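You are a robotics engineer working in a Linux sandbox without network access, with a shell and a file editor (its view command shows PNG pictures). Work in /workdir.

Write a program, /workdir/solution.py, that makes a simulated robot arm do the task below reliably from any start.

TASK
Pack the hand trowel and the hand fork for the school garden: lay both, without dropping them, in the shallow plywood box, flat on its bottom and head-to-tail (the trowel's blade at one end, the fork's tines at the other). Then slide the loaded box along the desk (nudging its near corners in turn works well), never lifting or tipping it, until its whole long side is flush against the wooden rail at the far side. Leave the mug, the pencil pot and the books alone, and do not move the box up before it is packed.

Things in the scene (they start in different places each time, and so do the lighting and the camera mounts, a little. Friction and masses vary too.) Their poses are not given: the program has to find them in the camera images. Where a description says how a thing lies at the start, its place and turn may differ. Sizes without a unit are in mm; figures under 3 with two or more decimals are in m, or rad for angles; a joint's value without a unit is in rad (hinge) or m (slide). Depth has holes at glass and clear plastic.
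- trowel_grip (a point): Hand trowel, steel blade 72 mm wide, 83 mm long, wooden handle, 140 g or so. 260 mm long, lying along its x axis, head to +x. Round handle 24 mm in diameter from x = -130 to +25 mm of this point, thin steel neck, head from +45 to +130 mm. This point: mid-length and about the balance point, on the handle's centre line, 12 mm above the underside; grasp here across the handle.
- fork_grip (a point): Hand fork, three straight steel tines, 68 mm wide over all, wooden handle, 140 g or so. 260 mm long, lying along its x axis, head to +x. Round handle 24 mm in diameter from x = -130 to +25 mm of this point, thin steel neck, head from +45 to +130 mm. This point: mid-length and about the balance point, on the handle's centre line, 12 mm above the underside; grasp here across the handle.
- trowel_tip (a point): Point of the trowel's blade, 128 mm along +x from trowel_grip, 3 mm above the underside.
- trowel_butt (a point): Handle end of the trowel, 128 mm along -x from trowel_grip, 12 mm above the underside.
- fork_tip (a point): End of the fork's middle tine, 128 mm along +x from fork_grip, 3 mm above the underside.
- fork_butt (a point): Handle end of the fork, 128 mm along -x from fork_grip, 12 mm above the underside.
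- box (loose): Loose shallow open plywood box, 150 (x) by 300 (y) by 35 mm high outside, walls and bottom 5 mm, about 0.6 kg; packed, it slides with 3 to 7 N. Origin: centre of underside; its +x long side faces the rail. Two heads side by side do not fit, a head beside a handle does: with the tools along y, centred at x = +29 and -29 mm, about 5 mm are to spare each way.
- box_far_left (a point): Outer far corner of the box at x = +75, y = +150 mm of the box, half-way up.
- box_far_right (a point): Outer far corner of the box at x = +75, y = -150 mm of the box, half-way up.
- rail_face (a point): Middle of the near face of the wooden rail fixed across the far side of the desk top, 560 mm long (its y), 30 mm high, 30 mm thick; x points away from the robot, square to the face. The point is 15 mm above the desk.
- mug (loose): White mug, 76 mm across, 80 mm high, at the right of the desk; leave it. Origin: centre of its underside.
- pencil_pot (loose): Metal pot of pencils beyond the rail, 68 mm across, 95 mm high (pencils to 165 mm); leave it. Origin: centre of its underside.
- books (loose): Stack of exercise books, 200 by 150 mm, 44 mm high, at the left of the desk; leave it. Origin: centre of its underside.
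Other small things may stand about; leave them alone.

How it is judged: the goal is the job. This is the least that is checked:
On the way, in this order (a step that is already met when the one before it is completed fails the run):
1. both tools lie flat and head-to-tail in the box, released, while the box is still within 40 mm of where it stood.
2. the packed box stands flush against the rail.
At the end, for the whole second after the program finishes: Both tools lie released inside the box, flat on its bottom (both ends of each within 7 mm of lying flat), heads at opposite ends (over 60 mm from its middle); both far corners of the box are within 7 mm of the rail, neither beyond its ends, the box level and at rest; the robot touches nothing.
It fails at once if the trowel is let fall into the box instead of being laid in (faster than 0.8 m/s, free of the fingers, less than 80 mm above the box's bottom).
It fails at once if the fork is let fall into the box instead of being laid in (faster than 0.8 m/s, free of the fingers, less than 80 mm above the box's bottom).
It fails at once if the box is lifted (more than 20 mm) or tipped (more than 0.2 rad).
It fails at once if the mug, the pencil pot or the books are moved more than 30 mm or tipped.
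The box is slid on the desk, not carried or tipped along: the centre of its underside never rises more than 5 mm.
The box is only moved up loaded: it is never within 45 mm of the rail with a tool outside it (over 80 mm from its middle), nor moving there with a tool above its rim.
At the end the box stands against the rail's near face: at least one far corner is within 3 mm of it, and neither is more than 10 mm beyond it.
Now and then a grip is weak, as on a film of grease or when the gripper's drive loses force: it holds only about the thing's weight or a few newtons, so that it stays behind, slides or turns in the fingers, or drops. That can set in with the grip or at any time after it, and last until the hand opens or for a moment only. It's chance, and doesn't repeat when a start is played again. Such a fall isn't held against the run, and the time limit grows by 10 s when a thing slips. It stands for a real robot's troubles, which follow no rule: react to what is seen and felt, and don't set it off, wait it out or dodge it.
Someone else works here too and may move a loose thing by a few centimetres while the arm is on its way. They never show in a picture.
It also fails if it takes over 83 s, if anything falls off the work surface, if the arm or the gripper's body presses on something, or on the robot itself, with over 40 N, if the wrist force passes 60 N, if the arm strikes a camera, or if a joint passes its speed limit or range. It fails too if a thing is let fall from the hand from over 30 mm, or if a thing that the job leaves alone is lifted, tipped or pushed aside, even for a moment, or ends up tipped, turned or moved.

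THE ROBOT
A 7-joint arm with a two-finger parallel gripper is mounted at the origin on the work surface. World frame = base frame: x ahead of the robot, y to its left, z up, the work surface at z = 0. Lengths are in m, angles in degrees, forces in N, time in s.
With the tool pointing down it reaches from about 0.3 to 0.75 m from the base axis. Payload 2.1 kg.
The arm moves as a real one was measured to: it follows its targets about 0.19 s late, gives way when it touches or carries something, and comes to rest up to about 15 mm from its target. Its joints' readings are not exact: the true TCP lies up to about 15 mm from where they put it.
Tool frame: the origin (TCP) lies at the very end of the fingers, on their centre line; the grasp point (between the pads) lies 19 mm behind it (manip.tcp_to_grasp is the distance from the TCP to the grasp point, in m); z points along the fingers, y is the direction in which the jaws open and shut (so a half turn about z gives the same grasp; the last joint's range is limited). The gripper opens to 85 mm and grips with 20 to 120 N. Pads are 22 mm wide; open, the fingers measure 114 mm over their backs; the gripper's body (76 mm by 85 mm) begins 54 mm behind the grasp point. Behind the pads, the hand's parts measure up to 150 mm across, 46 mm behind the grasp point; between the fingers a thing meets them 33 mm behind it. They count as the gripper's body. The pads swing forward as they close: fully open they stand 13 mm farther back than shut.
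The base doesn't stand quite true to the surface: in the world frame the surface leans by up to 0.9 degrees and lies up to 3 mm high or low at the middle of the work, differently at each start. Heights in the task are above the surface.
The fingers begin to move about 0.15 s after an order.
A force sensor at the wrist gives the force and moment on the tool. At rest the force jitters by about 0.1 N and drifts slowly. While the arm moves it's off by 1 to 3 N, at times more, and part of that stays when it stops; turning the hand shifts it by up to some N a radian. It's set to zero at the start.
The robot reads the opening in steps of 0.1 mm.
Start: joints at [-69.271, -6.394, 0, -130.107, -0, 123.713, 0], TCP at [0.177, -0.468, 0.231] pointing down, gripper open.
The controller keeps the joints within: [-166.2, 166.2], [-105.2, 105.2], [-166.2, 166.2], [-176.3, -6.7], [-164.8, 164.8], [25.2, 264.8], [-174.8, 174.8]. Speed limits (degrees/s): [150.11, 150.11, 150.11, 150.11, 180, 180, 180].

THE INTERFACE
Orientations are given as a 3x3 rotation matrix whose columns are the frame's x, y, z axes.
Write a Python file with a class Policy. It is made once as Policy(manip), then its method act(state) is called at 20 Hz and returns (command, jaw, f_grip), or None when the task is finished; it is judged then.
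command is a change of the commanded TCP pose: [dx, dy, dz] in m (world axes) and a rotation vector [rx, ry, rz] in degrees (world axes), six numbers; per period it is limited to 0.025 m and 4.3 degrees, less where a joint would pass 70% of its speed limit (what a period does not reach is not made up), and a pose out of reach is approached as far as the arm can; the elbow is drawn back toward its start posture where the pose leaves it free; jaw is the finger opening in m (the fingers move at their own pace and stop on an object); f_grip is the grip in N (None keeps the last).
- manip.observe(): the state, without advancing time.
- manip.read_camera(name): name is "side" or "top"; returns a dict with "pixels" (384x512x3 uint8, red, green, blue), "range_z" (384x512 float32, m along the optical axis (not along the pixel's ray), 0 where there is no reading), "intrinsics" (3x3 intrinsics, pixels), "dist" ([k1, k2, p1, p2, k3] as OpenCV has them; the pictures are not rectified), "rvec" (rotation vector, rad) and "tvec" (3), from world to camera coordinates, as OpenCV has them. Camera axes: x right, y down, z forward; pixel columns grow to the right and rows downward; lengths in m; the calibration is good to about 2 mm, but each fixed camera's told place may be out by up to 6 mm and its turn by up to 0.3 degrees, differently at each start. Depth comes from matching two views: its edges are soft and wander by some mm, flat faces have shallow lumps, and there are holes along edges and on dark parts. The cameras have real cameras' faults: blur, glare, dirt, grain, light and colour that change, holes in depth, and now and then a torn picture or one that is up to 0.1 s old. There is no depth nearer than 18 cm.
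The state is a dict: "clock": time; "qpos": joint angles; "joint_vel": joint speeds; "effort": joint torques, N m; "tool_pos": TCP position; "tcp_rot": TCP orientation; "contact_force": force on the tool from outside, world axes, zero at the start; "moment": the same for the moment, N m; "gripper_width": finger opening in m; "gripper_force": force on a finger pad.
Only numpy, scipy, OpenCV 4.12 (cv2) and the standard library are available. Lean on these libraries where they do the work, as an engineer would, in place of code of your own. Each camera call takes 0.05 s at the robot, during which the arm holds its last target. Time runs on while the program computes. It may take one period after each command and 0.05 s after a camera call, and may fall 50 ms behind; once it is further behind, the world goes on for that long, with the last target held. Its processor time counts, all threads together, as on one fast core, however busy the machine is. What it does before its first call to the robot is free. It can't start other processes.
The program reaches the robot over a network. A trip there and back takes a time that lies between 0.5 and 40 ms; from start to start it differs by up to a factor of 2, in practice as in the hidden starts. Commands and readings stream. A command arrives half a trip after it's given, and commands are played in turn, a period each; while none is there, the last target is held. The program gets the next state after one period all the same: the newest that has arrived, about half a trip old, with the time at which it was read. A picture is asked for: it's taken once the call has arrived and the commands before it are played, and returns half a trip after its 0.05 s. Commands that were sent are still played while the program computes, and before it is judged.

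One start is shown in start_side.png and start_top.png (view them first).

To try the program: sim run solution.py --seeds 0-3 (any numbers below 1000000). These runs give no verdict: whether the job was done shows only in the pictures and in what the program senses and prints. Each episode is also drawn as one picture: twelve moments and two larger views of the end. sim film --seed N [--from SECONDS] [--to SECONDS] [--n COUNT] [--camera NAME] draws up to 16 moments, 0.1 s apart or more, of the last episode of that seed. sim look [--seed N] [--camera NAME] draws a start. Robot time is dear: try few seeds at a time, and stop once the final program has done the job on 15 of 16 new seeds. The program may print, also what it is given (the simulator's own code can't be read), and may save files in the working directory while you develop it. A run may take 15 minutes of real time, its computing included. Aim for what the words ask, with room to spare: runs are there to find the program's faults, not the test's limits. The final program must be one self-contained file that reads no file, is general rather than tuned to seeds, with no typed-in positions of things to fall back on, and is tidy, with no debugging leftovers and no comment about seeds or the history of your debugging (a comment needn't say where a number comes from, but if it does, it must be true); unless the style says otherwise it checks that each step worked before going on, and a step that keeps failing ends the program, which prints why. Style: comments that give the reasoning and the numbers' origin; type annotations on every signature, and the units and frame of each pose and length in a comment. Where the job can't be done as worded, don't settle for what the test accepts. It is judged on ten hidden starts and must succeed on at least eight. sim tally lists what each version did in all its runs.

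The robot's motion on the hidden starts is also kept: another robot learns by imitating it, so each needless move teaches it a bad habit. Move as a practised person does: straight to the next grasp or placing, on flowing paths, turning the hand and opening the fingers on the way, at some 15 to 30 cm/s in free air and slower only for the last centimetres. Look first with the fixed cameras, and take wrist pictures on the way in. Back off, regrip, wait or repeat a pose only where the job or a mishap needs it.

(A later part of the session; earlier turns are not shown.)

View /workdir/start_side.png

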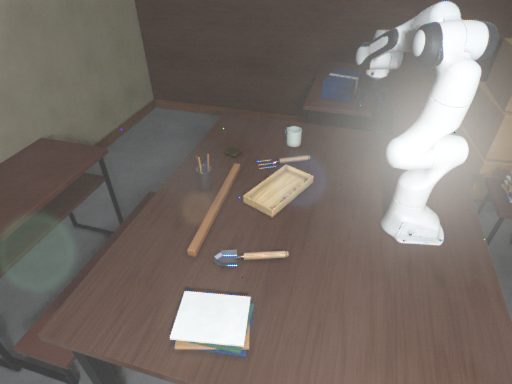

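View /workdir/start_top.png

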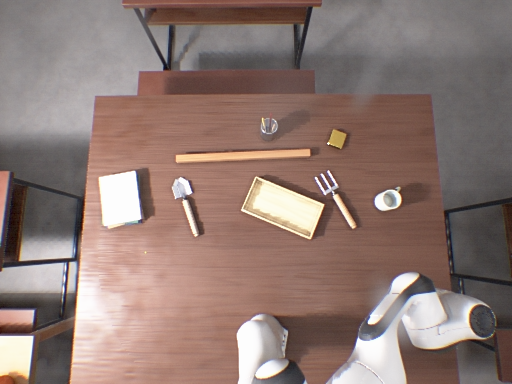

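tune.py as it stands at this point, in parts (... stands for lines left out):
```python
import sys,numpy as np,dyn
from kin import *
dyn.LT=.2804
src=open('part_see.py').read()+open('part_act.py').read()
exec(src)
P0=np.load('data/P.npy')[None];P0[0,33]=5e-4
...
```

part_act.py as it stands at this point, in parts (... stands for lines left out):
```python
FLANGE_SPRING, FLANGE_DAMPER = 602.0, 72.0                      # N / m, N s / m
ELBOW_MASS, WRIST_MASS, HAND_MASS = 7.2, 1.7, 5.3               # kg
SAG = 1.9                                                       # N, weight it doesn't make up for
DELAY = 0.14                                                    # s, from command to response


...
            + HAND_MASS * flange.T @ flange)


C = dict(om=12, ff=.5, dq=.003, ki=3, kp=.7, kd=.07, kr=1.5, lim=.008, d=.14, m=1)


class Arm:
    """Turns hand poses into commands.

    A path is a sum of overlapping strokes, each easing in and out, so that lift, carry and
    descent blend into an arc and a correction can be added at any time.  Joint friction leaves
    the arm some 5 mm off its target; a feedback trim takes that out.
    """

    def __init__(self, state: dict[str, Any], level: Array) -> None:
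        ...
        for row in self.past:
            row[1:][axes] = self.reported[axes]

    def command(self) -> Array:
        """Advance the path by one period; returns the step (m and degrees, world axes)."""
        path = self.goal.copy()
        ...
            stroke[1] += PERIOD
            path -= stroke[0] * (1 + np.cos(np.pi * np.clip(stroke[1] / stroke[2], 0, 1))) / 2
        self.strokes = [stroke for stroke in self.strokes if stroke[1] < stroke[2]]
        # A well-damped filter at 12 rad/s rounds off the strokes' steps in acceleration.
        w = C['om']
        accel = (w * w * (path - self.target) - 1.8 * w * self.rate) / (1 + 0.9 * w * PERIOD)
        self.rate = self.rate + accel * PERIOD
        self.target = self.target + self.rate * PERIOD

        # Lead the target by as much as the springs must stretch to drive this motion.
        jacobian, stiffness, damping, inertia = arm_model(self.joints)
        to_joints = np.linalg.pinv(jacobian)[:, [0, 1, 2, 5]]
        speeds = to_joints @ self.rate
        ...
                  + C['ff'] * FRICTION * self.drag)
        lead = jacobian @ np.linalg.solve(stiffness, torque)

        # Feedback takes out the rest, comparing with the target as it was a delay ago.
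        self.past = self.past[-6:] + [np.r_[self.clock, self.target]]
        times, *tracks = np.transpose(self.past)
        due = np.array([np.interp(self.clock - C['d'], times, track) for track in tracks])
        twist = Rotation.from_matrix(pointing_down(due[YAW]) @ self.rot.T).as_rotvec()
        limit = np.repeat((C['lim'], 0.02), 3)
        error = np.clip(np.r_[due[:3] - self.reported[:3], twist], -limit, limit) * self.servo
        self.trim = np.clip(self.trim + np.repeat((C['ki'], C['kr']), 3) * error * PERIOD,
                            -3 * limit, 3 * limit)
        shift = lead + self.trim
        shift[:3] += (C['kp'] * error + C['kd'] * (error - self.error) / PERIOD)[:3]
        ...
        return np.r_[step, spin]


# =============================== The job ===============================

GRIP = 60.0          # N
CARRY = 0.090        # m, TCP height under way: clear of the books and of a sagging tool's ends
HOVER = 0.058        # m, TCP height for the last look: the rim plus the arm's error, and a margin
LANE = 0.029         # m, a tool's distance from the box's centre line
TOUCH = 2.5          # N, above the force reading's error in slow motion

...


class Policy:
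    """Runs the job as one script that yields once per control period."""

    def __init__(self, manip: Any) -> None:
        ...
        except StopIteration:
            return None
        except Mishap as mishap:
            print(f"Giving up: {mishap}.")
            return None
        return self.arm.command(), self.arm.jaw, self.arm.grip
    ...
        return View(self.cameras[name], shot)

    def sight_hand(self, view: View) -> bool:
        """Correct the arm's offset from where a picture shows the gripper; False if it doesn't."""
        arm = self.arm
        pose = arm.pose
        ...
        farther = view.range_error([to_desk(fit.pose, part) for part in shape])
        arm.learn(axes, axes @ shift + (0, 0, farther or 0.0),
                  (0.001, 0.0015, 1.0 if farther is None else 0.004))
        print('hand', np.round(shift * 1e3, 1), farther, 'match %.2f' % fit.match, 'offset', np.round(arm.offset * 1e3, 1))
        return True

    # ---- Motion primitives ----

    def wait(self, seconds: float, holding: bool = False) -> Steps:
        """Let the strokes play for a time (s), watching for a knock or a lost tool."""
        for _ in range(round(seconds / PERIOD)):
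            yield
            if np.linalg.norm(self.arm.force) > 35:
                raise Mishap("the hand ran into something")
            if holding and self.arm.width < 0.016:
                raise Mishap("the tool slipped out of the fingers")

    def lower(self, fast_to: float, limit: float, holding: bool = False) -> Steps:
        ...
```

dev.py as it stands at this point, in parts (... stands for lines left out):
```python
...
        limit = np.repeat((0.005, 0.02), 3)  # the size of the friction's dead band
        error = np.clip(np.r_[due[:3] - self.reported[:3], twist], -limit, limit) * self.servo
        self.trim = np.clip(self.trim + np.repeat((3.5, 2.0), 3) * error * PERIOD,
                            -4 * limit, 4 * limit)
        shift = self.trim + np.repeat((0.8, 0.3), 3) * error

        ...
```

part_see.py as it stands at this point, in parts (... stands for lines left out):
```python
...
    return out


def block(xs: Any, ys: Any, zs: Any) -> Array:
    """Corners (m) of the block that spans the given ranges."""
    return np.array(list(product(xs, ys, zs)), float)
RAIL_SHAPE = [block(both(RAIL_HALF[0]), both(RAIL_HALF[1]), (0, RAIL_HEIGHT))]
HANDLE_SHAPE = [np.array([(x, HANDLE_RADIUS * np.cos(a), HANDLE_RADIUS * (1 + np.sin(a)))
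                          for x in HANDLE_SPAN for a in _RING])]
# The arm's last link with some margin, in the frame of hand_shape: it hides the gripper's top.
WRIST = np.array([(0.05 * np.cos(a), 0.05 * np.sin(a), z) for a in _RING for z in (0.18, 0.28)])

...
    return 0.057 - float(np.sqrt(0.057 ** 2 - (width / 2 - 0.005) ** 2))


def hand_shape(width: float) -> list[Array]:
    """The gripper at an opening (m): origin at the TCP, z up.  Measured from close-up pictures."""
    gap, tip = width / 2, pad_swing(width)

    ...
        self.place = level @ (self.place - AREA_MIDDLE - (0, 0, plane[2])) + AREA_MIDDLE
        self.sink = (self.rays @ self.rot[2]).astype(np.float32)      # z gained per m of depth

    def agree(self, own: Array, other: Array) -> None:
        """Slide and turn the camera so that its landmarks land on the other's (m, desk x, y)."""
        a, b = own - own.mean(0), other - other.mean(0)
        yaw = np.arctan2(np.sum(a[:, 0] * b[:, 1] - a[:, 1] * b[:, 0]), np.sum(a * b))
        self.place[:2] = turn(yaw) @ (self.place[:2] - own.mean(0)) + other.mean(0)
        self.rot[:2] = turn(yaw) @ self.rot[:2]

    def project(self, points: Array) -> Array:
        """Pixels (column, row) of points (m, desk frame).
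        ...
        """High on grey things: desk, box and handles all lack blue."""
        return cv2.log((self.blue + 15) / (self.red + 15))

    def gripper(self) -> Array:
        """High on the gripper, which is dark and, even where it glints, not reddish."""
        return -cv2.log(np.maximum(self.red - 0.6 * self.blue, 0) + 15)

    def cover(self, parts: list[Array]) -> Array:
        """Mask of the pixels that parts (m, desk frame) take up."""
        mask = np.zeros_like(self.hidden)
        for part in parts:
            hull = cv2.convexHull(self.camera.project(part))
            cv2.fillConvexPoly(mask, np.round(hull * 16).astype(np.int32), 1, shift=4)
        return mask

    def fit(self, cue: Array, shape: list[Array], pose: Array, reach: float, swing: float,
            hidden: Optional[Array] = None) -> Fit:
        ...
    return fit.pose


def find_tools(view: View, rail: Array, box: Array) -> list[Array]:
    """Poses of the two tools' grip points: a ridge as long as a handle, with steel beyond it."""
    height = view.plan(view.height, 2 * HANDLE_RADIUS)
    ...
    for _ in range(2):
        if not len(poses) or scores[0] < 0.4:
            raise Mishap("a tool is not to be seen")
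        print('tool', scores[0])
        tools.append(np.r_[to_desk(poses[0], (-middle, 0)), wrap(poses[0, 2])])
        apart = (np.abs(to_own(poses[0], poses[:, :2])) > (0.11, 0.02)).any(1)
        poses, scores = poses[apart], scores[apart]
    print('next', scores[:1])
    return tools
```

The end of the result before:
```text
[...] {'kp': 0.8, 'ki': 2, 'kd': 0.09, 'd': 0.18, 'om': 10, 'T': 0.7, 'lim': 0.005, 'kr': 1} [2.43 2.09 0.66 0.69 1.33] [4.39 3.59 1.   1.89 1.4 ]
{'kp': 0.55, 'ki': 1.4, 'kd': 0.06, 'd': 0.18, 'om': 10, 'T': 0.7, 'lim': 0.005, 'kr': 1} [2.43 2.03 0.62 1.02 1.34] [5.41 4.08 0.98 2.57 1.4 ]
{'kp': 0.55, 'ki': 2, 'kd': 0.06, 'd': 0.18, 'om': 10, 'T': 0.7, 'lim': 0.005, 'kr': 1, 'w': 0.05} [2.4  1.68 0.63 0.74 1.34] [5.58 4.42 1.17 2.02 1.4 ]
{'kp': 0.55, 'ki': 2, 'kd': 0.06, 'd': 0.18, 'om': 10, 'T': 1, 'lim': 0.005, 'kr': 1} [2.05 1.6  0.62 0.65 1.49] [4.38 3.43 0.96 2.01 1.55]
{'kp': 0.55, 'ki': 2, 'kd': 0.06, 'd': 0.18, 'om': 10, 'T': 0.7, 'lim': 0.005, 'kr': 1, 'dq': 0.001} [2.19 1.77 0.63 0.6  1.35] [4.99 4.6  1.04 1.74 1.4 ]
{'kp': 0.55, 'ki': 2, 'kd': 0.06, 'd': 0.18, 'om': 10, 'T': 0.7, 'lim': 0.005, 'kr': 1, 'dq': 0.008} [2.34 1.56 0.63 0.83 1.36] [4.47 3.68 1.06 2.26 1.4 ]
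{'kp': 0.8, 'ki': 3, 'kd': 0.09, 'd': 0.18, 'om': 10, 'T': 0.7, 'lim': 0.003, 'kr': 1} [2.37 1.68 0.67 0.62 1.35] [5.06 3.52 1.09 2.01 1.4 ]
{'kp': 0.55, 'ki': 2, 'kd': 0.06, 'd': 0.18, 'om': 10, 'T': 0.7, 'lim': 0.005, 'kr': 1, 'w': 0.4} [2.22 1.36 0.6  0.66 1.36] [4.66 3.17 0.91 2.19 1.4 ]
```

```bash
cd /workdir; python - <<'E'
s=open('part_act.py').read()
s=s[:s.index('# =============================== The job')]
s=s.replace("C = dict(om=12, ff=.5, dq=.003, ki=3, kp=.7, kd=.07, kr=1.5, lim=.008, d=.14, m=1)\n\n\n","")
s=s.replace("DELAY = 0.14 ","DELAY = 0.16 ")
s=s.replace("""filter at 12 rad/s rounds off the strokes' steps in acceleration.
        w = C['om']
        accel = (w * w * (path - self.target) - 1.8 * w * self.rate) / (1 + 0.9 * w * PERIOD)
""","""filter at 10 rad/s rounds off the strokes' steps in acceleration.
        accel = (100 * (path - self.target) - 18 * self.rate) / (1 + 9 * PERIOD)
""")
s=s.replace("""drive this motion.
""","""drive this motion.  Only half
        # the friction is made up for, since too much of it makes the arm hunt.
""")
s=s.replace("C['dq']","0.003").replace("C['m'] * ","").replace("C['ff']","0.5").replace("C['d']","DELAY").replace("(C['lim'], 0.02), 3)","(0.005, 0.02), 3)  # m, rad: the size of the friction's dead band")
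s=s.replace("(C['ki'], C['kr'])","(2.0, 1.0)").replace("C['kp']","0.55").replace("C['kd']","0.06").replace("-3 * limit, 3 * limit","-4 * limit, 4 * limit")
s=s.replace("""        # Feedback takes out the rest, comparing with the target as it was a delay ago.
""","""        # A PID trim takes out the rest, comparing with the target as it was a delay ago.  Its
        # gains were tuned on the fitted model; at twice these the arm rings.
""")
s=s.replace("""    descent blend into an arc and a correction can be added at any time.  Joint friction leaves
    the arm some 5 mm off its target; a feedback trim takes that out.
""","""    descent blend into an arc and a correction can be added at any time.  Left to itself the soft
    arm strays 5 to 10 mm from such a path, so the commands lead it by a model and trim the rest.
""")
s=s.replace("""    def command(self)""","""    def coast(self) -> None:
        \"\"\"Drop the strokes and come smoothly to rest.\"\"\"
        self.strokes = []
        self.goal = self.target + 0.15 * self.rate
        self.servo[:] = 1

    def command(self)""")
open('part_arm.py','w').write(s)

s=open('part_see.py').read()
s=s.replace('''def block(''','''def compose(frame: Array, pose: Any) -> Array:
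    """A pose given in a thing's own frame, in the desk frame."""
    return np.r_[to_desk(frame, pose[:2]), frame[2] + pose[2]]


def relative(frame: Array, pose: Array) -> Array:
    """A desk-frame pose in a thing's own frame."""
    return np.r_[to_own(frame, pose[:2]), wrap(pose[2] - frame[2])]


def apart(a: Array, b: Array) -> float:
    """How far (m) two poses put a thing's ends from each other, at most."""
    return float(np.linalg.norm(a[:2] - b[:2]) + HEAD_SPAN[1] * abs(wrap(a[2] - b[2])))


def block(''')
s=s.replace('''# The arm's last link''','''HEAD_SHAPE = [block((HEAD_SPAN[0], 0.105), both(0.035), (0, 0.008))]  # where both heads are wide
# The arm's last link''')
s=s.replace('''    def agree(self, own: Array, other: Array) -> None:
        """Slide and turn the camera so that its landmarks land on the other's (m, desk x, y)."""
''','''    def agree(self, own: Array, other: Array) -> Array:
        """Slide and turn the camera so that its landmarks land on the other camera's (m, desk x
        and y).  Returns the pose of its old desk frame in the new one."""
''').replace('''        self.place[:2] = turn(yaw) @ (self.place[:2] - own.mean(0)) + other.mean(0)
        self.rot[:2] = turn(yaw) @ self.rot[:2]
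''','''        old = np.r_[other.mean(0) - turn(yaw) @ own.mean(0), yaw]
        self.place = to_desk(old, self.place)
        self.rot[:2] = turn(yaw) @ self.rot[:2]
        return old
''')
s=s.replace('''    def gripper(self)''','''    def contents(self) -> Array:
        """High on a tool in the box: it is less yellow than the plywood, and its handle higher."""
        tint = cv2.log((self.red + 15) * (self.blue + 15) / (self.green + 15) ** 2)
        return 3 * tint + 20 * np.clip(self.height, 0, TALL)

    def gripper(self)''')
s=s.replace('''    def cover(self, parts: list[Array]) -> Array:
        """Mask of the pixels that parts (m, desk frame) take up."""''','''    def cover(self, parts: list[Array], margin: int = 0) -> Array:
        """Mask of the pixels that parts (m, desk frame) take up, with a margin (pixels)."""''').replace('''        return mask
''','''        return cv2.dilate(mask, np.ones((2 * margin + 1,) * 2, np.uint8))
''')
a=s.index('def find_tools')
t=s[a:].replace("list[Array]:\n    \"\"\"Poses of the two tools' grip points","list[Tool]:\n    \"\"\"The two tools, wherever they lie")
t=t.replace("""        print('tool', scores[0])
        tools.append(np.r_[to_desk(poses[0], (-middle, 0)), wrap(poses[0, 2])])
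        apart =""","""        tools.append(measure_tool(view, box, compose(poses[0], (-middle, 0, 0))))
        others =""").replace("poses[apart], scores[apart]","poses[others], scores[others]").replace("    print('next', scores[:1])\n","")
s=s[:a]+'''@dataclass(eq=False)
class Tool:
    """Where a tool lies."""
    pose: Array          # of its grip point, desk frame, x toward the head
    lift: float = 0.0    # m, height of its underside there
    slope: float = 0.0   # rise of its axis per length toward the head

    def shape(self, parts: list[Array]) -> list[Array]:
        """Parts of a tool (m, own frame), raised and sloped as this one is."""
        return [part + np.outer(self.lift + self.slope * part[:, 0], (0, 0, 1)) for part in parts]

    def flat(self) -> bool:
        """Whether it lies on the desk or on the box's bottom, not propped on something."""
        return self.slope == 0 and self.lift <= PLY

    def near(self, box: Array) -> bool:
        """Whether its handle is in or over the box."""
        handle = to_desk(self.pose, dots(np.linspace(*HANDLE_SPAN, 5), [0]))
        return bool((wall_distance(box, handle) < 0).any())


def fit_tool(view: View, box: Array, tool: Tool, reach: float, swing: float) -> Fit:
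    """Refit a tool within reach (m) and swing (rad), by the cue that suits its background."""
    if tool.near(box):
        return view.fit(view.contents(), tool.shape(HANDLE_SHAPE + HEAD_SHAPE), tool.pose,
                        reach, swing, view.hidden if tool.flat() else None)
    return view.fit(view.wood(), tool.shape(HANDLE_SHAPE), tool.pose, reach, swing,
                    view.hidden | view.cover([to_desk(box, BOX_SHAPE[0])], 2))


def measure_tool(view: View, box: Array, pose: Array) -> Tool:
    """Refine a tool's rough pose in a top view, and tell from the depth whether it lies flat."""
    tool = Tool(pose)
    ground = PLY if tool.near(box) else 0.0
    along = np.linspace(-0.115, 0.010, 12)
    strip = to_desk(pose, block(along, np.linspace(-0.012, 0.012, 7), [2 * HANDLE_RADIUS]))
    crest = sample(view.height, view.camera.project(strip)[None]).reshape(len(along), -1).max(1)
    # The soft depth rounds the handle's 24 mm down to about 21.
    slope, lift = np.polyfit(along, crest - 0.021, 1)
    print('  measure', np.round([lift * 1e3, (lift + slope * along[0]) * 1e3], 1), ground)
    if max(lift, lift + slope * along[0]) > ground + 0.009:  # three times the depth's lumps
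        tool.lift, tool.slope = lift, slope
    else:
        tool.lift = ground
    tool.pose = fit_tool(view, box, tool, 0.016, 0.1).pose
    return tool


'''+t
open('part_see.py','w').write(s)
E
cat > part_job.py <<'E'
# =============================== The job ===============================

GRIP = 60.0          # N, enough for the pads to square a handle and to steer the loaded box
SOFT_GRIP = 20.0     # N, the least there is: a light push pivots a tool between the pads
TOUCH = 2.5          # N, above the force reading's error in slow motion
CARRY = 0.090        # m, TCP height under way: twice the books', so a sagging tool clears too
HOVER = 0.058        # m, TCP height for the last look: the rim, the arm's 15 mm error, a margin
LANE = 0.030         # m, the first tool's distance from the box's centre line
WALL_LANE = BOX_HALF[0] - PLY - HEAD_HALF  # m, the lane in which a head touches the wall
MOVED = 0.008        # m; a fit further than this from the last means that the thing was moved
SHOVE = 0.056        # m, how far around its last place a moved thing is looked for
SETTLE = 0.3         # s, the arm's lag behind a stroke, smoothing included
RETRIES = 5          # about as many as the time limit has room for

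Steps = Generator[None, None, Any]  # a script that yields once per period


class Slip(Mishap):
    """The tool has left the fingers."""


class Policy:
    """Runs the job as one script that yields once per control period."""

    def __init__(self, manip: Any) -> None:
        self.manip = manip
        self.script = self.job()
        self.arm: Optional[Arm] = None
        self.cameras: dict[str, Camera] = {}
        self.rail = self.box = np.zeros(3)  # poses, desk frame; filled in by the first look
        self.tools: list[Tool] = []
        self.unchecked: list[Tool] = []     # laid in the box by feel, not yet seen lying there

    def act(self, state: dict[str, Any]) -> Optional[tuple[Array, float, float]]:
        """One period: the TCP step (m, degrees; world axes), opening (m) and grip (N)."""
        if self.arm is not None:
            self.arm.sense(state)
        try:
            next(self.script)
        except StopIteration:
            return None
        except Mishap as mishap:
            print(f"Giving up: {mishap}.")
            return None
        return self.arm.command(), self.arm.jaw, self.arm.grip

    def job(self) -> Steps:
        """Do whatever is still to be done; after a mishap, look afresh and carry on from there."""
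        self.insist(self.set_up)
        for attempt in range(RETRIES + 1):
            try:
                while (task := self.next_task()) is not None:
                    yield from self.pack(*task)
                yield from self.slide()
                print("Done: both tools are packed and the box stands against the rail.")
                return
            except Mishap as mishap:
                print(f"At {self.arm.clock:.1f} s: {mishap}.")
                yield from self.let_go()
                if attempt == RETRIES:
                    raise Mishap(f"{RETRIES} retries did not help, and {mishap}") from None
            yield from self.step_aside()
            self.insist(lambda: self.survey(self.look("top")))

    # ---- Looking ----

    @staticmethod
    def insist(look: Callable[[], None]) -> None:
        """Repeat a look that fails, since a picture is torn now and then."""
        for last in (False, False, True):
            try:
                return look()
            except Mishap:
                if last:
                    raise

    def set_up(self) -> None:
        """Find everything from above, and bring the top camera into line with the side camera."""
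        shots = {name: self.manip.read_camera(name) for name in ("top", "side")}
        self.cameras = {name: Camera(shot) for name, shot in shots.items()}
        top, side = (View(self.cameras[name], shot) for name, shot in shots.items())
        self.rail = find_rail(top)
        self.survey(top)

        # The two cameras' errors add up to 25 mm or so.  The rail is too dim from the side.
        box = side.fit(side.wood(), BOX_SHAPE, self.box, 0.032, 0.02, side.hidden)
        if box.match < GOOD_MATCH:
            raise Mishap("the side camera does not show the box")
        corners = BOX_SHAPE[0][:, :2]
        own, other = [to_desk(self.box, corners)], [to_desk(box.pose, corners)]
        for tool in self.tools:
            guess = Tool(tool.pose + np.r_[box.pose[:2] - self.box[:2], 0])
            fit = fit_tool(side, box.pose, guess, MOVED, 0.0)
            if fit.match > GOOD_MATCH and fit.seen > 0.9:
                own.append(np.tile(tool.pose[:2], (4, 1)))
                other.append(np.tile(fit.pose[:2], (4, 1)))
        old = top.camera.agree(np.vstack(own), np.vstack(other))
        self.rail, self.box = compose(old, self.rail), compose(old, self.box)
        for tool in self.tools:
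            tool.pose = compose(old, tool.pose)
        self.arm = Arm(self.manip.observe(),
                       levelling(top.camera.desk_normal + side.camera.desk_normal))

    def survey(self, top: View) -> None:
        """Find the box and both tools in a top view that the arm does not block."""
        self.box = find_box(top, self.rail)
        self.tools = find_tools(top, self.rail, self.box)
        self.unchecked = []

    def look(self, name: str) -> View:
        """Take a picture, and set the arm's reported pose to the one it had at that moment."""
        arm = self.arm
        then, before = arm.clock, arm.reported
        shot = self.manip.read_camera(name)
        arm.sense(self.manip.observe())
        late = min(1.0, PERIOD / max(arm.clock - then, 1e-3))  # it returns a period after exposure
        arm.reported = arm.reported + late * (before - arm.reported)
        return View(self.cameras[name], shot)

    def sight_hand(self, view: View) -> bool:
        """Correct the arm's offset from where a picture shows the gripper; False if it doesn't."""
        arm = self.arm
        pose = arm.pose
        lean = pointing_down(0) @ pointing_down(pose[YAW]).T @ arm.rot @ pointing_down(0)
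        shape = [part @ lean.T + (0, 0, pose[Z]) for part in hand_shape(arm.width)]
        reach = float(np.clip(5 * np.sqrt(arm.doubt[Y, Y]), 0.016, 0.040))
        fit = view.fit(view.gripper(), shape, pose[ACROSS], reach, 0.0,
                       view.cover([WRIST + pose[:3]]))
        print('  hand', np.round((fit.pose[:2] - pose[:2]) * 1e3, 1), 'match %.2f' % fit.match, end=' ')
        if fit.match < GOOD_MATCH:
            return False
        # The outline fixes the hand across the line of sight; only depth tells along it.
        shift = np.r_[fit.pose[:2] - pose[:2], 0]
        axes = levelling(pose[:3] + (0, 0, 0.07) - view.camera.place)
        farther = view.range_error([to_desk(fit.pose, part) for part in shape])
        arm.learn(axes, axes @ shift + (0, 0, farther or 0.0),
                  (0.001, 0.0015, 1.0 if farther is None else 0.005))
        print('range', farther and round(farther * 1e3, 1), 'offset', np.round(arm.offset * 1e3, 1))
        return True

    def track_box(self, view: View) -> Optional[float]:
        """Refit the box, whose contents go with it.  Returns how far (m) it had moved, if seen."""
        fit = view.fit(view.wood(), BOX_SHAPE, self.box, SHOVE, 0.25, view.hidden)
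        print('  box', np.round(relative(self.box, fit.pose) * (1e3, 1e3, 57.3), 1), '%.2f %.2f' % (fit.match, fit.seen))
        if fit.match < 0.8 or fit.seen < 0.4:
            return None
        for tool in self.tools:
            if tool.near(self.box):
                tool.pose = compose(fit.pose, relative(self.box, tool.pose))
        moved, self.box = apart(self.box, fit.pose), fit.pose
        return moved

    def track_tool(self, view: View, tool: Tool) -> Optional[float]:
        """Check from the side that a tool is still in its place, and follow it if it is not.
        Returns how far (m) it had moved, or None if it is lost."""
        if tool.near(self.box) or not tool.flat():
            return self.track_box(view)  # a wide search for a handle among the box's edges strays
        here = fit_tool(view, self.box, tool, 0.0, 0.0)
        fit = fit_tool(view, self.box, tool, SHOVE, 0.4)
        print('  tool', np.round(relative(tool.pose, fit.pose) * (1e3, 1e3, 57.3), 1), '%.2f %.2f here %.2f %.2f' % (fit.match, fit.seen, here.match, here.seen))
        moved = apart(tool.pose, fit.pose)
        if moved > MOVED and fit.match > 0.8 and fit.seen > 0.4 and fit.match > here.match:
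            tool.pose = fit.pose
            return moved
        # Short of a clear move, the view from above is the better one.
        return 0.0 if here.match > GOOD_MATCH or here.seen < 0.3 else None

    def check_packed(self, view: View) -> None:
        """Confirm, as far as a picture shows them, that the tools lie where they were laid."""
        for tool in list(self.unchecked):
            fit = fit_tool(view, self.box, tool, MOVED, 0.03)
            print('  packed', np.round(relative(self.box, tool.pose) * (1e3, 1e3, 57.3), 1), np.round(relative(self.box, fit.pose) * (1e3, 1e3, 57.3), 1), '%.2f %.2f' % (fit.match, fit.seen))
            if fit.seen > 0.3:
                if fit.match < 0.0:
                    raise Mishap("a tool is not where it was laid")
                self.unchecked.remove(tool)

    # ---- Planning ----

    def inside(self, tool: Tool) -> bool:
        """Whether a tool lies flat on the box's bottom, lengthwise."""
        ends = to_desk(tool.pose, dots((HANDLE_SPAN[0], HEAD_SPAN[1]), [0]))
        lengthwise = abs(np.sin(tool.pose[2] - self.box[2])) > 0.9
        # The slack is the error of a fit along the tool; an end on the rim would not be flat.
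        return tool.flat() and lengthwise and wall_distance(self.box, ends).max() < 0.006

    def next_task(self) -> Optional[tuple[Tool, Array]]:
        """The tool to move next and its place (a pose in the box's frame); None once packed."""
        def heading(tool: Tool) -> float:
            return float(np.sign(relative(self.box, tool.pose)[2]))

        def quarter(sign: float, tool: Tool) -> float:
            return abs(wrap(self.box[2] + sign * np.pi / 2 - tool.pose[2]))

        # A tool that lies across the box is in the way, so it goes first; else the nearer one.
        a, b = sorted(self.tools, key=lambda tool: (
            self.inside(tool), not tool.near(self.box), -tool.lift,
            np.linalg.norm(tool.pose[:2] - self.arm.pose[:2])))
        if not self.inside(b):
            sign = min((1, -1), key=lambda s: quarter(s, a) + quarter(-s, b) - 0.2 * s)
            return a, np.array([LANE, 0, sign * np.pi / 2])
        if self.inside(a) and heading(a) != heading(b):
            return None

        # b is in.  a goes midway between the wall and the lane where head would meet handle.
        lanes = to_own(self.box, to_desk(b.pose, dots((HANDLE_SPAN[0], 0.105), [0])))[:, 0]
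        side = 1.0 if lanes.mean() >= 0 else -1.0
        nearest = HEAD_HALF + HANDLE_RADIUS - (side * lanes).min()
        if WALL_LANE - nearest < 0.006 and not a.near(self.box):
            return b, np.array([side * LANE, 0, heading(b) * np.pi / 2])  # b leaves no room
        lane = min((WALL_LANE + nearest) / 2, LANE)
        return a, np.array([-side * lane, 0, -heading(b) * np.pi / 2])

    def choose_grip(self, tool: Tool) -> tuple[float, float]:
        """Where along a tool (m from its grip point) the fingers have room, and the opening (m)
        that puts each midway between the handle and the nearest obstacle."""
        other = next(each for each in self.tools if each is not tool)
        spans = np.arange(HANDLE_RADIUS, 0.058, 0.002)

        def room(along: float) -> float:
            own = dots(along + np.array([-0.016, 0, 0.016]), np.r_[spans, -spans])
            points = to_desk(tool.pose, own)
            x, y = to_own(other.pose, points).T
            taken = (np.abs(x) < HEAD_SPAN[1]) & (
                np.abs(y) < np.where(x > HEAD_SPAN[0], HEAD_HALF, HANDLE_RADIUS))
            taken |= np.abs(wall_distance(self.box, points)) < PLY / 2
            taken |= (np.abs(to_own(self.rail, points)) < RAIL_HALF).all(1)
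            return float(np.abs(own[taken, 1]).min(initial=spans[-1]))

        # The balance point is best; failing 36 mm of room there, try toward the butt.
        along = max((-0.003, -0.018, -0.033, -0.048, -0.063), key=lambda x: min(room(x), 0.036))
        return along, max(0.030, HANDLE_RADIUS + room(along) - FINGER)

    def choose_yaws(self, tool: Tool, place: Array) -> tuple[float, float]:
        """The hand's yaws (rad) for taking a tool and for laying it at a desk-frame pose, with
        the least turning that keeps joint 7 within 150 of its 175 degrees."""
        def reachable(yaw: float, pose: Array) -> bool:
            return abs(yaw - np.arctan2(pose[1], pose[0])) < np.radians(150)

        options = []
        for halves, wholes in product(range(-2, 3), (-1, 0, 1)):
            take = wrap(tool.pose[2]) + halves * np.pi
            lay = take + wrap(place[2] - tool.pose[2]) + wholes * 2 * np.pi
            if reachable(take, tool.pose) and reachable(lay, place):
                options.append((abs(take - self.arm.pose[YAW]) + abs(lay - take), take, lay))
        return min(options)[1:]

    # ---- Moves ----

    def wait(self, seconds: float, holding: bool = False) -> Steps:
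        """Let the strokes play for a time (s), watching for a knock or a lost tool."""
        for _ in range(round(seconds / PERIOD)):
            yield
            if np.linalg.norm(self.arm.force) > 32:  # the reading's bias reaches 12 N
                raise Mishap("the hand ran into something")
            if holding and self.arm.width < 0.017:
                raise Slip("the tool slipped out of the fingers")

    def travel(self, pose: Array, raised: float = 0.0, jaw: Optional[float] = None) -> Steps:
        """Arc over to hover above a pose (desk frame), higher by raised (m).  With an opening
        (m) the fingers are set on the way; without, they are holding a tool."""
        arm = self.arm
        far = np.linalg.norm(pose[:2] - arm.pose[:2]) > 0.12
        start = 0.0
        if arm.pose[Z] < HOVER + raised - 0.005:  # up past the rim before going across
            start = 0.3 if far else 0.4
            arm.stroke(Z, (CARRY if far else HOVER) + raised)
        end = arm.stroke(ACROSS, pose, 0.5, start)
        # From on high the descent starts a third of the way along, to pass over the mug.
        down = 0.7 * end if arm.pose[Z] > 2 * CARRY else min(0.8, end)
        end = max(end, arm.stroke(Z, HOVER + raised, down, end - down))
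        yield from self.wait(start + SETTLE, jaw is None)
        if jaw is not None:
            arm.jaw = jaw
        yield from self.wait(end - start, jaw is None)

    def align(self, track: Callable[[View], Optional[float]], target: Callable[[], Array],
              holding: bool = False) -> Steps:
        """Hovering, measure hand and thing in one side picture and steer to the target (a pose,
        desk frame).  A thing that has moved is looked at again.  Returns the last picture."""
        for _ in range(4):
            view = self.look("side")
            moved = track(view) if self.sight_hand(view) else None
            end = self.arm.stroke(ACROSS, target(), 0.3)
            if moved is not None and moved < MOVED:
                yield from self.wait(end - 0.25, holding)
                return view
            yield from self.wait(PERIOD if moved is None else end + SETTLE, holding)
        raise Mishap("the side camera has lost the hand or its target")

    def lower(self, brisk_to: float, limit: float, holding: bool = False, force: float = TOUCH,
              rest: Optional[float] = None) -> Steps:
        """Descend briskly toward one TCP height (m), blending into a creep that lasts until the
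        hand is stopped by force (N, above the reading at rest) or reaches the limit (m).
        Returns whether it was stopped."""
        arm = self.arm
        rest = arm.force[Z] if rest is None else rest
        brisk = arm.stroke(Z, min(brisk_to, arm.pose[Z]), 0.7 if brisk_to < arm.pose[Z] else 0)
        creep, stopped = 0.0, False
        while arm.pose[Z] > limit and not stopped:
            creep = min(CREEP, creep + CREEP * PERIOD / brisk)
            arm.goal[Z] -= creep * PERIOD
            before = arm.reported[Z]
            yield from self.wait(PERIOD, holding)
            # The reading alone errs in motion, so a light touch must also have stalled the hand.
            stalled = before - arm.reported[Z] < 0.5 * CREEP * PERIOD
            stopped = arm.force[Z] - rest > (force if stalled else force + 5)
        arm.halt(Z)
        return stopped

    def let_go(self) -> Steps:
        """After a mishap: set down whatever is in the hand, release it and rise clear."""
        arm = self.arm
        arm.coast()
        if np.linalg.norm(arm.force) > 25:  # give way to what was hit
            arm.halt([X, Y, Z])
            arm.trim[:] = 0
            for _ in range(10):
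                yield
        if arm.jaw == 0 and arm.width > 0.017 and arm.force[Z] < TOUCH:
            yield from self.wait(SETTLE)
            yield from self.lower(HOVER, -0.01)
        if arm.jaw == 0:
            arm.jaw = arm.width + 0.014
            yield from self.wait(SETTLE)
        arm.grip = GRIP
        yield from self.wait(arm.stroke(Z, max(arm.pose[Z], CARRY)) - 0.1)

    def step_aside(self) -> Steps:
        """Swing the arm out of the top camera's view, toward the nearer side and above the mug."""
        arm = self.arm
        bearing = np.radians(60) * (1 if arm.pose[Y] > 0.05 else -1)
        yaw = np.clip(arm.pose[YAW], bearing - 2.4, bearing + 2.4)
        arm.stroke(Z, 2 * CARRY)
        yield from self.wait(arm.stroke(ACROSS, np.r_[turn(bearing) @ (0.42, 0), yaw]) + 0.1)

    # ---- Steps ----

    def pack(self, tool: Tool, slot: Array) -> Steps:
        """Move a tool to a slot (a pose in the box's frame)."""
        for last in (False, False, True):
            take, lay = self.choose_yaws(tool, compose(self.box, slot))
            held = yield from self.pick(tool, take)
            try:
                return (yield from self.lay(tool, held, slot, lay))
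            except Slip as slip:
                # A tool that stayed behind on the desk is still there: just take it again.
                away = np.linalg.norm(self.arm.pose[:2] - tool.pose[:2])
                if last or away > 0.03 or tool.lift > 0:
                    raise
                print(f"At {self.arm.clock:.1f} s: {slip}; taking it again.")
                self.arm.coast()

    def pick(self, tool: Tool, yaw: float) -> Steps:
        """Grip a tool with the hand at about a yaw (rad).  Returns where the TCP is on it (m):
        how far along from its grip point, and how high above its underside."""
        arm = self.arm

        def above() -> Array:
            along = self.choose_grip(tool)[0]
            return np.r_[to_desk(tool.pose, (along, 0)), yaw + wrap(tool.pose[2] - yaw, np.pi)]

        yield from self.travel(above(), 0.0 if tool.flat() else 0.025, self.choose_grip(tool)[1])
        yield from self.align(lambda view: self.track_tool(view, tool), above)
        along, arm.jaw = self.choose_grip(tool)
        under, swing = tool.lift + tool.slope * along, pad_swing(arm.jaw)

        # Under a flat tool the fingertips feel for the surface, which fixes the arm's height.
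        touched = yield from self.lower(under + 0.020 - swing,
                                        under - (0.020 if tool.flat() else 0.005))
        short = arm.pose[Z] + swing - under
        print('  touch', touched, '%.1f' % (short * 1e3), 'at', np.round(to_own(tool.pose, arm.pose[:2]) * 1e3, 1), 'jaw', arm.jaw)
        if short > HANDLE_RADIUS:
            raise Mishap("a finger came down on something beside the handle")
        if touched:
            if tool.flat():
                arm.learn(np.eye(3)[[Z]], [-short], [0.0007])
            arm.stroke(Z, arm.pose[Z] + swing + 0.002, 0.2)  # the pads swing down as they close
        arm.jaw, arm.grip = 0.0, GRIP
        started = arm.clock
        if self.unchecked:  # the arm is off the box now, and the fingers take a while anyway
            yield from self.wait(0.15)
            view = self.look("top")
            self.track_box(view)
            self.check_packed(view)
        yield from self.wait(started + 0.5 - arm.clock)
        print('  width', arm.width)
        if not 0.017 < arm.width < 0.028:  # the pads give by about 2 mm
            raise Mishap("the fingers did not close on a handle")
        return to_own(tool.pose, arm.pose[:2])[0], arm.pose[Z] - under

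    def lay(self, tool: Tool, held: tuple[float, float], slot: Array, yaw: float) -> Steps:
        """Lay the held tool (see pick) in a slot (box frame), the hand at about a yaw (rad)."""
        arm = self.arm
        floor = PLY + held[1]                    # TCP height with the tool on the bottom
        droop = abs(tool.slope) * (HEAD_SPAN[1] + abs(held[0]))  # of a tool taken aslant
        alone = not any(self.inside(other) for other in self.tools if other is not tool)

        def above(inward: float = 0.0) -> Array:
            pose = compose(self.box, slot - (np.sign(slot[0]) * inward, 0, 0))
            return np.r_[to_desk(pose, (held[0], 0)), yaw + wrap(pose[2] - yaw, np.pi)]

        # The first tool has the box to itself, so it passes the rim 6 mm further from the wall.
        yield from self.travel(above(0.006 * alone), droop + (0.0 if tool.flat() else 0.015))
        yield from self.align(self.track_box, lambda: above(0.006 * alone), True)
        arm.stroke(ACROSS, above(), 0.4, 0.4)
        rest = arm.force[Z]
        touched = yield from self.lower(floor + droop + 0.020, floor - 0.012, True)
        if touched and arm.pose[Z] > floor + 0.005:
            # One end is down first: ease the grip and press on, so that the tool pivots level.
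            print('  early', (arm.pose[Z] - floor) * 1e3)
            arm.grip = SOFT_GRIP
            touched = yield from self.lower(arm.pose[Z], floor - 0.012, True, 8.0, rest)
        short = arm.pose[Z] - floor
        print('  touch', touched, '%.1f' % (short * 1e3), 'at', np.round(relative(above(), arm.pose[ACROSS]) * (1e3, 1e3, 57.3), 1), slot)
        if not touched or short > 0.007:
            raise Mishap("the tool did not come to lie on the box's bottom")
        if tool.flat():
            arm.learn(np.eye(3)[[Z]], [-short], [0.0015])
        tool.pose = compose(self.box, slot) + arm.pose[ACROSS] - above()
        tool.lift, tool.slope = PLY, 0.0
        self.unchecked.append(tool)
        arm.jaw = 0.036  # 6 mm off the handle on each side, and 7 mm short of the wall
        yield from self.wait(0.2)

    def slide(self) -> Steps:
        """Bring the box flush to the rail and see that it is; a second try needs no new survey."""
        for _ in range(2):
            yield from self.steer_box()
            if self.track_box(self.look("side")) is None:
                raise Mishap("the box is not to be seen at the rail")
            corners = to_own(self.rail, to_desk(self.box, dots([BOX_HALF[0]], both(BOX_HALF[1]))))
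            gaps = -RAIL_HALF[0] - corners[:, 0]
            print('  final', np.round(gaps * 1e3, 1), np.round(corners[:, 1] * 1e3))
            # Touch has already found the rail; the camera's 3 mm or so can only confirm it.
            if gaps.max() < 0.007 and np.abs(corners[:, 1]).max() < RAIL_HALF[1] - 0.010:
                return
        raise Mishap("the box does not stand flush against the rail")

    def steer_box(self) -> Steps:
        """Pinch the box's near wall and slide it to the rail in one stroke, bearing down on it.

        Unlike a push, a pinch can turn the box and shift it sideways on the way, which it needs
        when it starts askew or beyond the rail's end.
        """
        arm = self.arm
        quarter = np.copysign(np.pi / 2, arm.pose[YAW] - self.box[2])

        def wall(box: Array, back: float = 0.0) -> Array:
            """The hand's pose on the middle of the near wall, or back (m) short of it."""
            return compose(box, (PLY / 2 - BOX_HALF[0] - back, 0, quarter))

        # 2 mm back, the inner finger is midway between the wall and the near handle.
        yield from self.travel(wall(self.box, 0.002), jaw=0.022)
        self.check_packed((yield from self.align(self.track_box, lambda: wall(self.box, 0.002))))
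        rest = arm.force.copy()
        end = arm.stroke(Z, 0.015, 0.7)  # 20 mm of wall between the pads, 10 mm above the bottom
        for _ in range(round((end + 0.1) / PERIOD)):
            yield from self.wait(PERIOD)
            if arm.force[Z] - rest[Z] > 7:
                arm.halt(Z)
                raise Mishap("a finger came down on the wall or on a tool")
        arm.stroke(ACROSS, wall(self.box), 0.3)
        arm.jaw, arm.grip = 0.0, GRIP
        yield from self.wait(0.4)
        print('  wall', arm.width, '%.1f' % (arm.pose[Z] * 1e3), np.round(arm.force - rest, 1))
        if not 0.0015 < arm.width < 0.009:
            raise Mishap("the fingers did not close on the box's wall")

        # Straight ahead if it can, but with both corners 35 mm within the rail's ends.
        span = RAIL_HALF[1] - BOX_HALF[1] - 0.035
        along = np.clip(to_own(self.rail, self.box[:2])[1], -span, span)
        flush = compose(self.rail, (-RAIL_HALF[0] - BOX_HALF[0], along, 0))
        ahead = turn(self.rail[2])[:, 0]
        # It is square and in line 15 mm short of the rail, and creeps from there.
        end = arm.stroke(ACROSS, wall(flush, 0.015), max(
            0.6, np.linalg.norm(flush[:2] - self.box[:2]) / 0.12, abs(flush[2] - self.box[2]) / 0.3))
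        arm.servo[2:5] = 0  # the desk now sets the hand's height and lean
        arm.trim[Z] -= 0.004
        gaps, log = [], []
        for elapsed in np.arange(0, end + 2.5, PERIOD):
            if elapsed > end - 0.3:
                arm.goal[:2] += ahead * CREEP * PERIOD
            # Keep about 3 N on the box, so that it cannot be lifted; the arm gives 1.5 mm per N.
            arm.trim[Z] += 0.003 * PERIOD * np.clip(arm.force[Z] - rest[Z] - 3, -4, 4)
            yield from self.wait(PERIOD)
            gaps.append((wall(flush)[:2] - arm.pose[:2]) @ ahead)
            log.append((arm.force[Z] - rest[Z], arm.pose[Z] * 1e3))
            if gaps[-1] < 0.006:
                arm.servo[YAW + 2] = 0  # the rail squares the box
            # Home when a push well above the 7 N of sliding no longer moves it.
            push = (rest - arm.force)[:2] @ ahead
            if push > 12 and len(gaps) > 4 and gaps[-5] - gaps[-1] < 0.0007 and gaps[-1] < 0.012:
                break
        else:
            raise Mishap("the box did not come up against the rail")
        print('  home gap %.1f push %.1f yaw %.1f' % (gaps[-1] * 1e3, push, np.degrees(arm.pose[YAW] - wall(flush)[2])), 'fz,z', np.round(np.min(log, 0), 1), np.round(np.max(log, 0), 1))

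        # Take the push off first, so that the hand does not spring forward as it opens.
        arm.halt([X, Y, Z, YAW])
        arm.trim[:3] = 0
        arm.jaw = 0.022
        yield from self.wait(0.25)
        arm.servo[:] = 1
        yield from self.wait(arm.stroke(Z, CARRY) + SETTLE)
E
cat > mk.sh <<'E'
cat part_see.py part_arm.py part_job.py harness.py > dev.py
E
sh mk.sh; sim run dev.py --seeds 1-3
```

```text
seed 1: ran (33.89 s, 0.69 s of it while the program computed)
  peaks (forces smoothed over 0.04 s; joint_speed as a share of its limit): {'wrist_N': 16.05, 'joint_speed': 0.58}
  printed:
      measure [ 0.8 -0.8] 0.0
      measure [-0.4  1. ] 0.0
      hand [-0.7  2.1] match 0.96 range 9.5 offset [ 0.8 -4.4 -3.8]
      tool [ 1.  -3.8  0.2] 1.00 1.00 here 0.97 1.00
      touch True 1.1 at [-4.1 -0.7] jaw 0.05349999999999999
      width 0.021942
      hand [-2.7 -0.5] match 0.89 range -1.0 offset [-1.4 -5.8 -4.7]
      box [-1.2  1.7 -0.2] 0.95 0.76
      touch True -1.5 at [-0.3 -0.8  0.1] [0.03       0.         1.57079633]
      hand [-3.4 -1.9] match 0.94 range -4.7 offset [-4.7 -5.8 -2.8]
      tool [-0.2  0.7 -0.3] 1.00 0.86 here 1.00 0.86
      touch True 1.2 at [-2.8 -0.7] jaw 0.05349999999999999
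      box [ 1.3 -1.7  0.2] 1.00 1.00
      packed [30.5  0.3 90.1] [27.2 11.3 89.5] 0.75 1.00
      width 0.021942
      hand [0.7 0.6] match 0.90 range -0.3 offset [-3.9 -6.2 -3.9]
      box [-0.1  2.8 -0.2] 1.00 0.76
      touch True -1.1 at [-0.4 -1.  -0.1] [-0.02581277  0.         -1.57079633]
      hand [-0.7 -2.6] match 0.98 range -2.7 offset [-4.5 -6.4 -2.9]
      box [-1.7 -1.2 -1.6] 1.00 0.73
      packed [-27.    0.8 -90.1] [-26.    6.1 -92.2] 0.88 0.70
      wall 0.003392 17.6 [-2.6  0.4  3.7]
      home gap 1.8 push 12.6 yaw 0.1 fz,z [ 1.6 17.6] [ 8.7 19. ]
      box [43.5 42.7 -7.5] 0.34 0.86
    At 22.7 s: the box is not to be seen at the rail.
      measure [6.4 6.5] 0.005
      measure [ 2.3 10. ] 0.005
      hand [2.  1.9] match 0.86 range -0.7 offset [-2.6 -4.5 -2.9]
      box [1.3 1.9 0.9] 0.92 0.73
      wall 0.003392 18.1 [-5.4  1.   7.6]
      home gap -0.2 push 12.3 yaw 0.2 fz,z [ 2.  18.1] [ 9.3 18.4]
      box [-0.7  0.7 -0.2] 0.91 0.76
      final [-2.2  0.9] [-198.  102.]
    Done: both tools are packed and the box stands against the rail.
    saved run 1 t 32.4
seed 2: ran (58.66 s, 1.23 s of it while the program computed)
  peaks (forces smoothed over 0.04 s; joint_speed as a share of its limit): {'wrist_N': 24.42, 'joint_speed': 0.3}; upsets: ['trowel was moved 19 mm at 2.0 s']
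  printed:
      measure [0.3 2.1] 0.0
      measure [-2.6  2.1] 0.0
      hand [ 4.1 16.5] match 0.91 range 9.7 offset [ 5.7  7.3 -5.2]
      tool [16.8 -7.  -0.9] 1.00 0.86 here 0.94 0.86
      hand [ 0.7 -0.7] match 0.98 range -0.2 offset [ 6.   7.1 -5.1]
      tool [-1.8  3.2  3.3] 1.00 0.97 here 1.00 0.95
      touch True -0.3 at [-3.1 -0.1] jaw 0.05349999999999999
      width 0.021942
      hand [-2.7 -5.3] match 0.90 range -4.4 offset [ 2.7  5.  -2.8]
      box [-0.7  0.1  0. ] 1.00 0.76
      touch True 0.3 at [-0.5  0.6 -0.4] [0.03       0.         1.57079633]
      hand [-2.1 -1.2] match 0.90 range 0.7 offset [ 1.   3.9 -3. ]
      tool [ 1.3 -1.4 -0.3] 1.00 0.85 here 1.00 0.85
      touch True 0.4 at [-2.2 -0.1] jaw 0.05349999999999999
      box [ 0.7 -0.1  0.2] 1.00 1.00
      packed [29.4 -0.6 89.6] [28.4  4.9 89.3] 0.92 1.00
      width 0.021942
      hand [0.  0.6] match 0.97 range 0.4 offset [ 1.1  3.9 -3.5]
      box [-0.6  0.8  0. ] 1.00 0.73
      touch True -0.2 at [ 0.5 -0.   0.4] [-0.02679253  0.         -1.57079633]
      hand [ 0.7 -2.1] match 0.93 range -4.7 offset [ 1.3  3.7 -2.9]
      box [ 0.6 -0.8  0.2] 1.00 0.77
      packed [-26.7   0.6 -89.6] [-26.6  -6.3 -90.1] 0.88 0.69
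      wall 0.003392 18.0 [-3.5 -0.8  5.3]
      home gap 2.6 push 12.0 yaw 0.1 fz,z [ 1.7 18. ] [ 7.4 18.5]
      box [ 61.  -11.4 -12.7] 0.57 0.77
    At 23.1 s: the box is not to be seen at the rail.
      measure [5.8 3.2] 0.005
      measure [2.1 3.4] 0.005
      hand [-0.7  3.9] match 0.91 range 0.6 offset [ 1.   6.2 -3.9]
      box [-25.4  -1.4   0. ] 0.97 0.77
      hand [ 0.7 -3.4] match 0.96 range -4.5 offset [ 0.9  6.  -2.7]
      box [0.5 0.7 0.2] 0.97 0.74
      touch True 30.2 at [-3.5  0. ] jaw 0.03
    At 29.4 s: a finger came down on something beside the handle.
      measure [4.1 4.8] 0.005
      measure [ 6.5 -0.2] 0.005
      hand [1.3 0. ] match 0.97 range -0.6 offset [ 2.1  6.4 -2.4]
      box [-14.   -0.8   5.2] 0.83 0.70
      hand [-1.4 -2. ] match 0.87 range -2.5 offset [ 1.1  6.3 -1.7]
      box [0.7 0.7 0.2] 0.83 0.71
    At 35.9 s: the hand ran into something.
      measure [6.8 5.6] 0.005
      measure [-0.2  4.5] 0.005
      hand [-0.7  0.7] match 0.93 range 2.4 offset [ 0.9  5.7 -2.7]
      box [-24.   -0.6   0.7] 0.97 0.78
      hand [0.  2.7] match 0.91 range 1.5 offset [ 1.1  6.3 -3.2]
      box [-1.4 -0.1 -0.7] 0.97 0.76
    At 43.2 s: the hand ran into something.
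      measure [5.2 4.2] 0.005
      measure [4.2 1.1] 0.005
      hand [0. 2.] match 0.97 range 3.4 offset [ 1.7  6.4 -4.7]
      box [-13.9  -0.    5. ] 0.86 0.70
      hand [-0.7 -3.3] match 0.89 range -3.4 offset [ 1.   5.9 -3.8]
      box [ 0.7 -0.   0.2] 0.84 0.70
    At 50.4 s: a finger came down on the wall or on a tool.
      measure [4.3 4.7] 0.005
      measure [5.3 1.8] 0.005
      hand [0.7 0.6] match 0.97 range 1.2 offset [ 1.8  5.9 -4.3]
      box [-14.   -0.7   5. ] 0.84 0.70
      hand [-1.4 -2. ] match 0.87 range -2.1 offset [ 0.9  5.7 -3.7]
      box [ 1.4 -0.   0.2] 0.84 0.70
    At 56.9 s: a finger came down on the wall or on a tool.
    Giving up: 5 retries did not help, and a finger came down on the wall or on a tool.
    saved run 3 t 57.3
seed 3: ran (47.31 s, 1.02 s of it while the program computed)
  peaks (forces smoothed over 0.04 s; joint_speed as a share of its limit): {'wrist_N': 14.47, 'joint_speed': 0.55}; upsets: ['trowel was moved 25 mm at 1.5 s']
  printed:
      measure [1.9 0.7] 0.0
      measure [-0.1  0.7] 0.0
      hand [0. 2.] match 0.96 range -0.5 offset [ 0.   1.9 -0. ]
      tool [-16.4  14.6  -2.6] 1.00 1.00 here 0.89 0.97
      hand [-0.7  0.7] match 0.96 range -2.0 offset [-0.5  3.   0.4]
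      tool [0.5 0.9 0.6] 1.00 0.89 here 1.00 0.89
    At 4.6 s: the hand ran into something.
      measure [ 1.8 -0.6] 0.0
      measure [ 1.5 -1. ] 0.0
      hand [0. 0.] match 1.00 range -0.5 offset [-0.5  3.1  0.5]
      tool [ 0.2 -0.7 -0.6] 1.00 0.95 here 1.00 0.95
      touch True 1.5 at [-3.2 -0.2] jaw 0.05349999999999999
      width 0.021942
      hand [-3.9  3.2] match 0.94 range 2.5 offset [-3.   2.5 -1.8]
      box [ 0.6  0.3 -0.2] 1.00 0.69
      touch True -0.3 at [-0.4  0.4  1. ] [ 0.03        0.         -1.57079633]
      hand [-1.3 -3.3] match 0.96 range -2.2 offset [-4.6  0.9 -0.4]
      tool [0.3 2.1 0.6] 1.00 0.88 here 1.00 0.90
    At 19.8 s: the hand ran into something.
      measure [5.1 4.6] 0.005
      measure [ 0.7 -1.3] 0.0
      hand [-0.7  0.7] match 0.92 range -0.4 offset [-5.2  1.4 -0.5]
      tool [ 0.6  1.2 -0.3] 1.00 0.87 here 1.00 0.88
      touch True 3.0 at [-3.1  0.5] jaw 0.05349999999999999
      width 0.021942
      hand [ 3.4 -3.3] match 0.87 range -8.5 offset [-2.5  0.2 -1. ]
      box [ 0.   0.  -0.2] 1.00 0.76
      touch True -0.1 at [ 1.1 -0.9 -0.2] [-0.0283501   0.          1.57079633]
      hand [0. 0.] match 0.95 range -1.7 offset [-2.5  0.5 -0.8]
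      box [ 0.   0.  -0.5] 1.00 0.80
      packed [-27.4   1.1  89.8] [-32.7  14.4  89.8] 0.67 0.67
      wall 0.003392 18.6 [-3.7 -0.3  7.4]
      home gap 1.4 push 12.0 yaw 0.2 fz,z [ 1.6 18.6] [ 8.6 19.6]
      box [-41.3  -5.6 -16. ] 0.23 0.90
    At 36.4 s: the box is not to be seen at the rail.
      measure [7.6 2.8] 0.005
      measure [4.3 3.3] 0.005
      hand [-1.3  0. ] match 0.98 range -0.7 offset [-3.9  0.7 -0.6]
      box [1.9 1.4 0.6] 1.00 0.73
      wall 0.0034980000000000002 17.5 [-6.7  0.2  7.7]
      home gap 2.7 push 12.4 yaw 0.1 fz,z [ 2.3 17.5] [ 9.1 17.8]
      box [ 0.5 -0.   0.2] 0.97 0.76
      final [-3.2  2.6] [-241.   59.]
    Done: both tools are packed and the box stands against the rail.
    saved run 2 t 45.9
seed 1 drawn, picture: /workdir/pics/film_14_1.png
seed 2 drawn, picture: /workdir/pics/film_14_2.png
seed 3 drawn, picture: /workdir/pics/film_14_3.png
3 run
```

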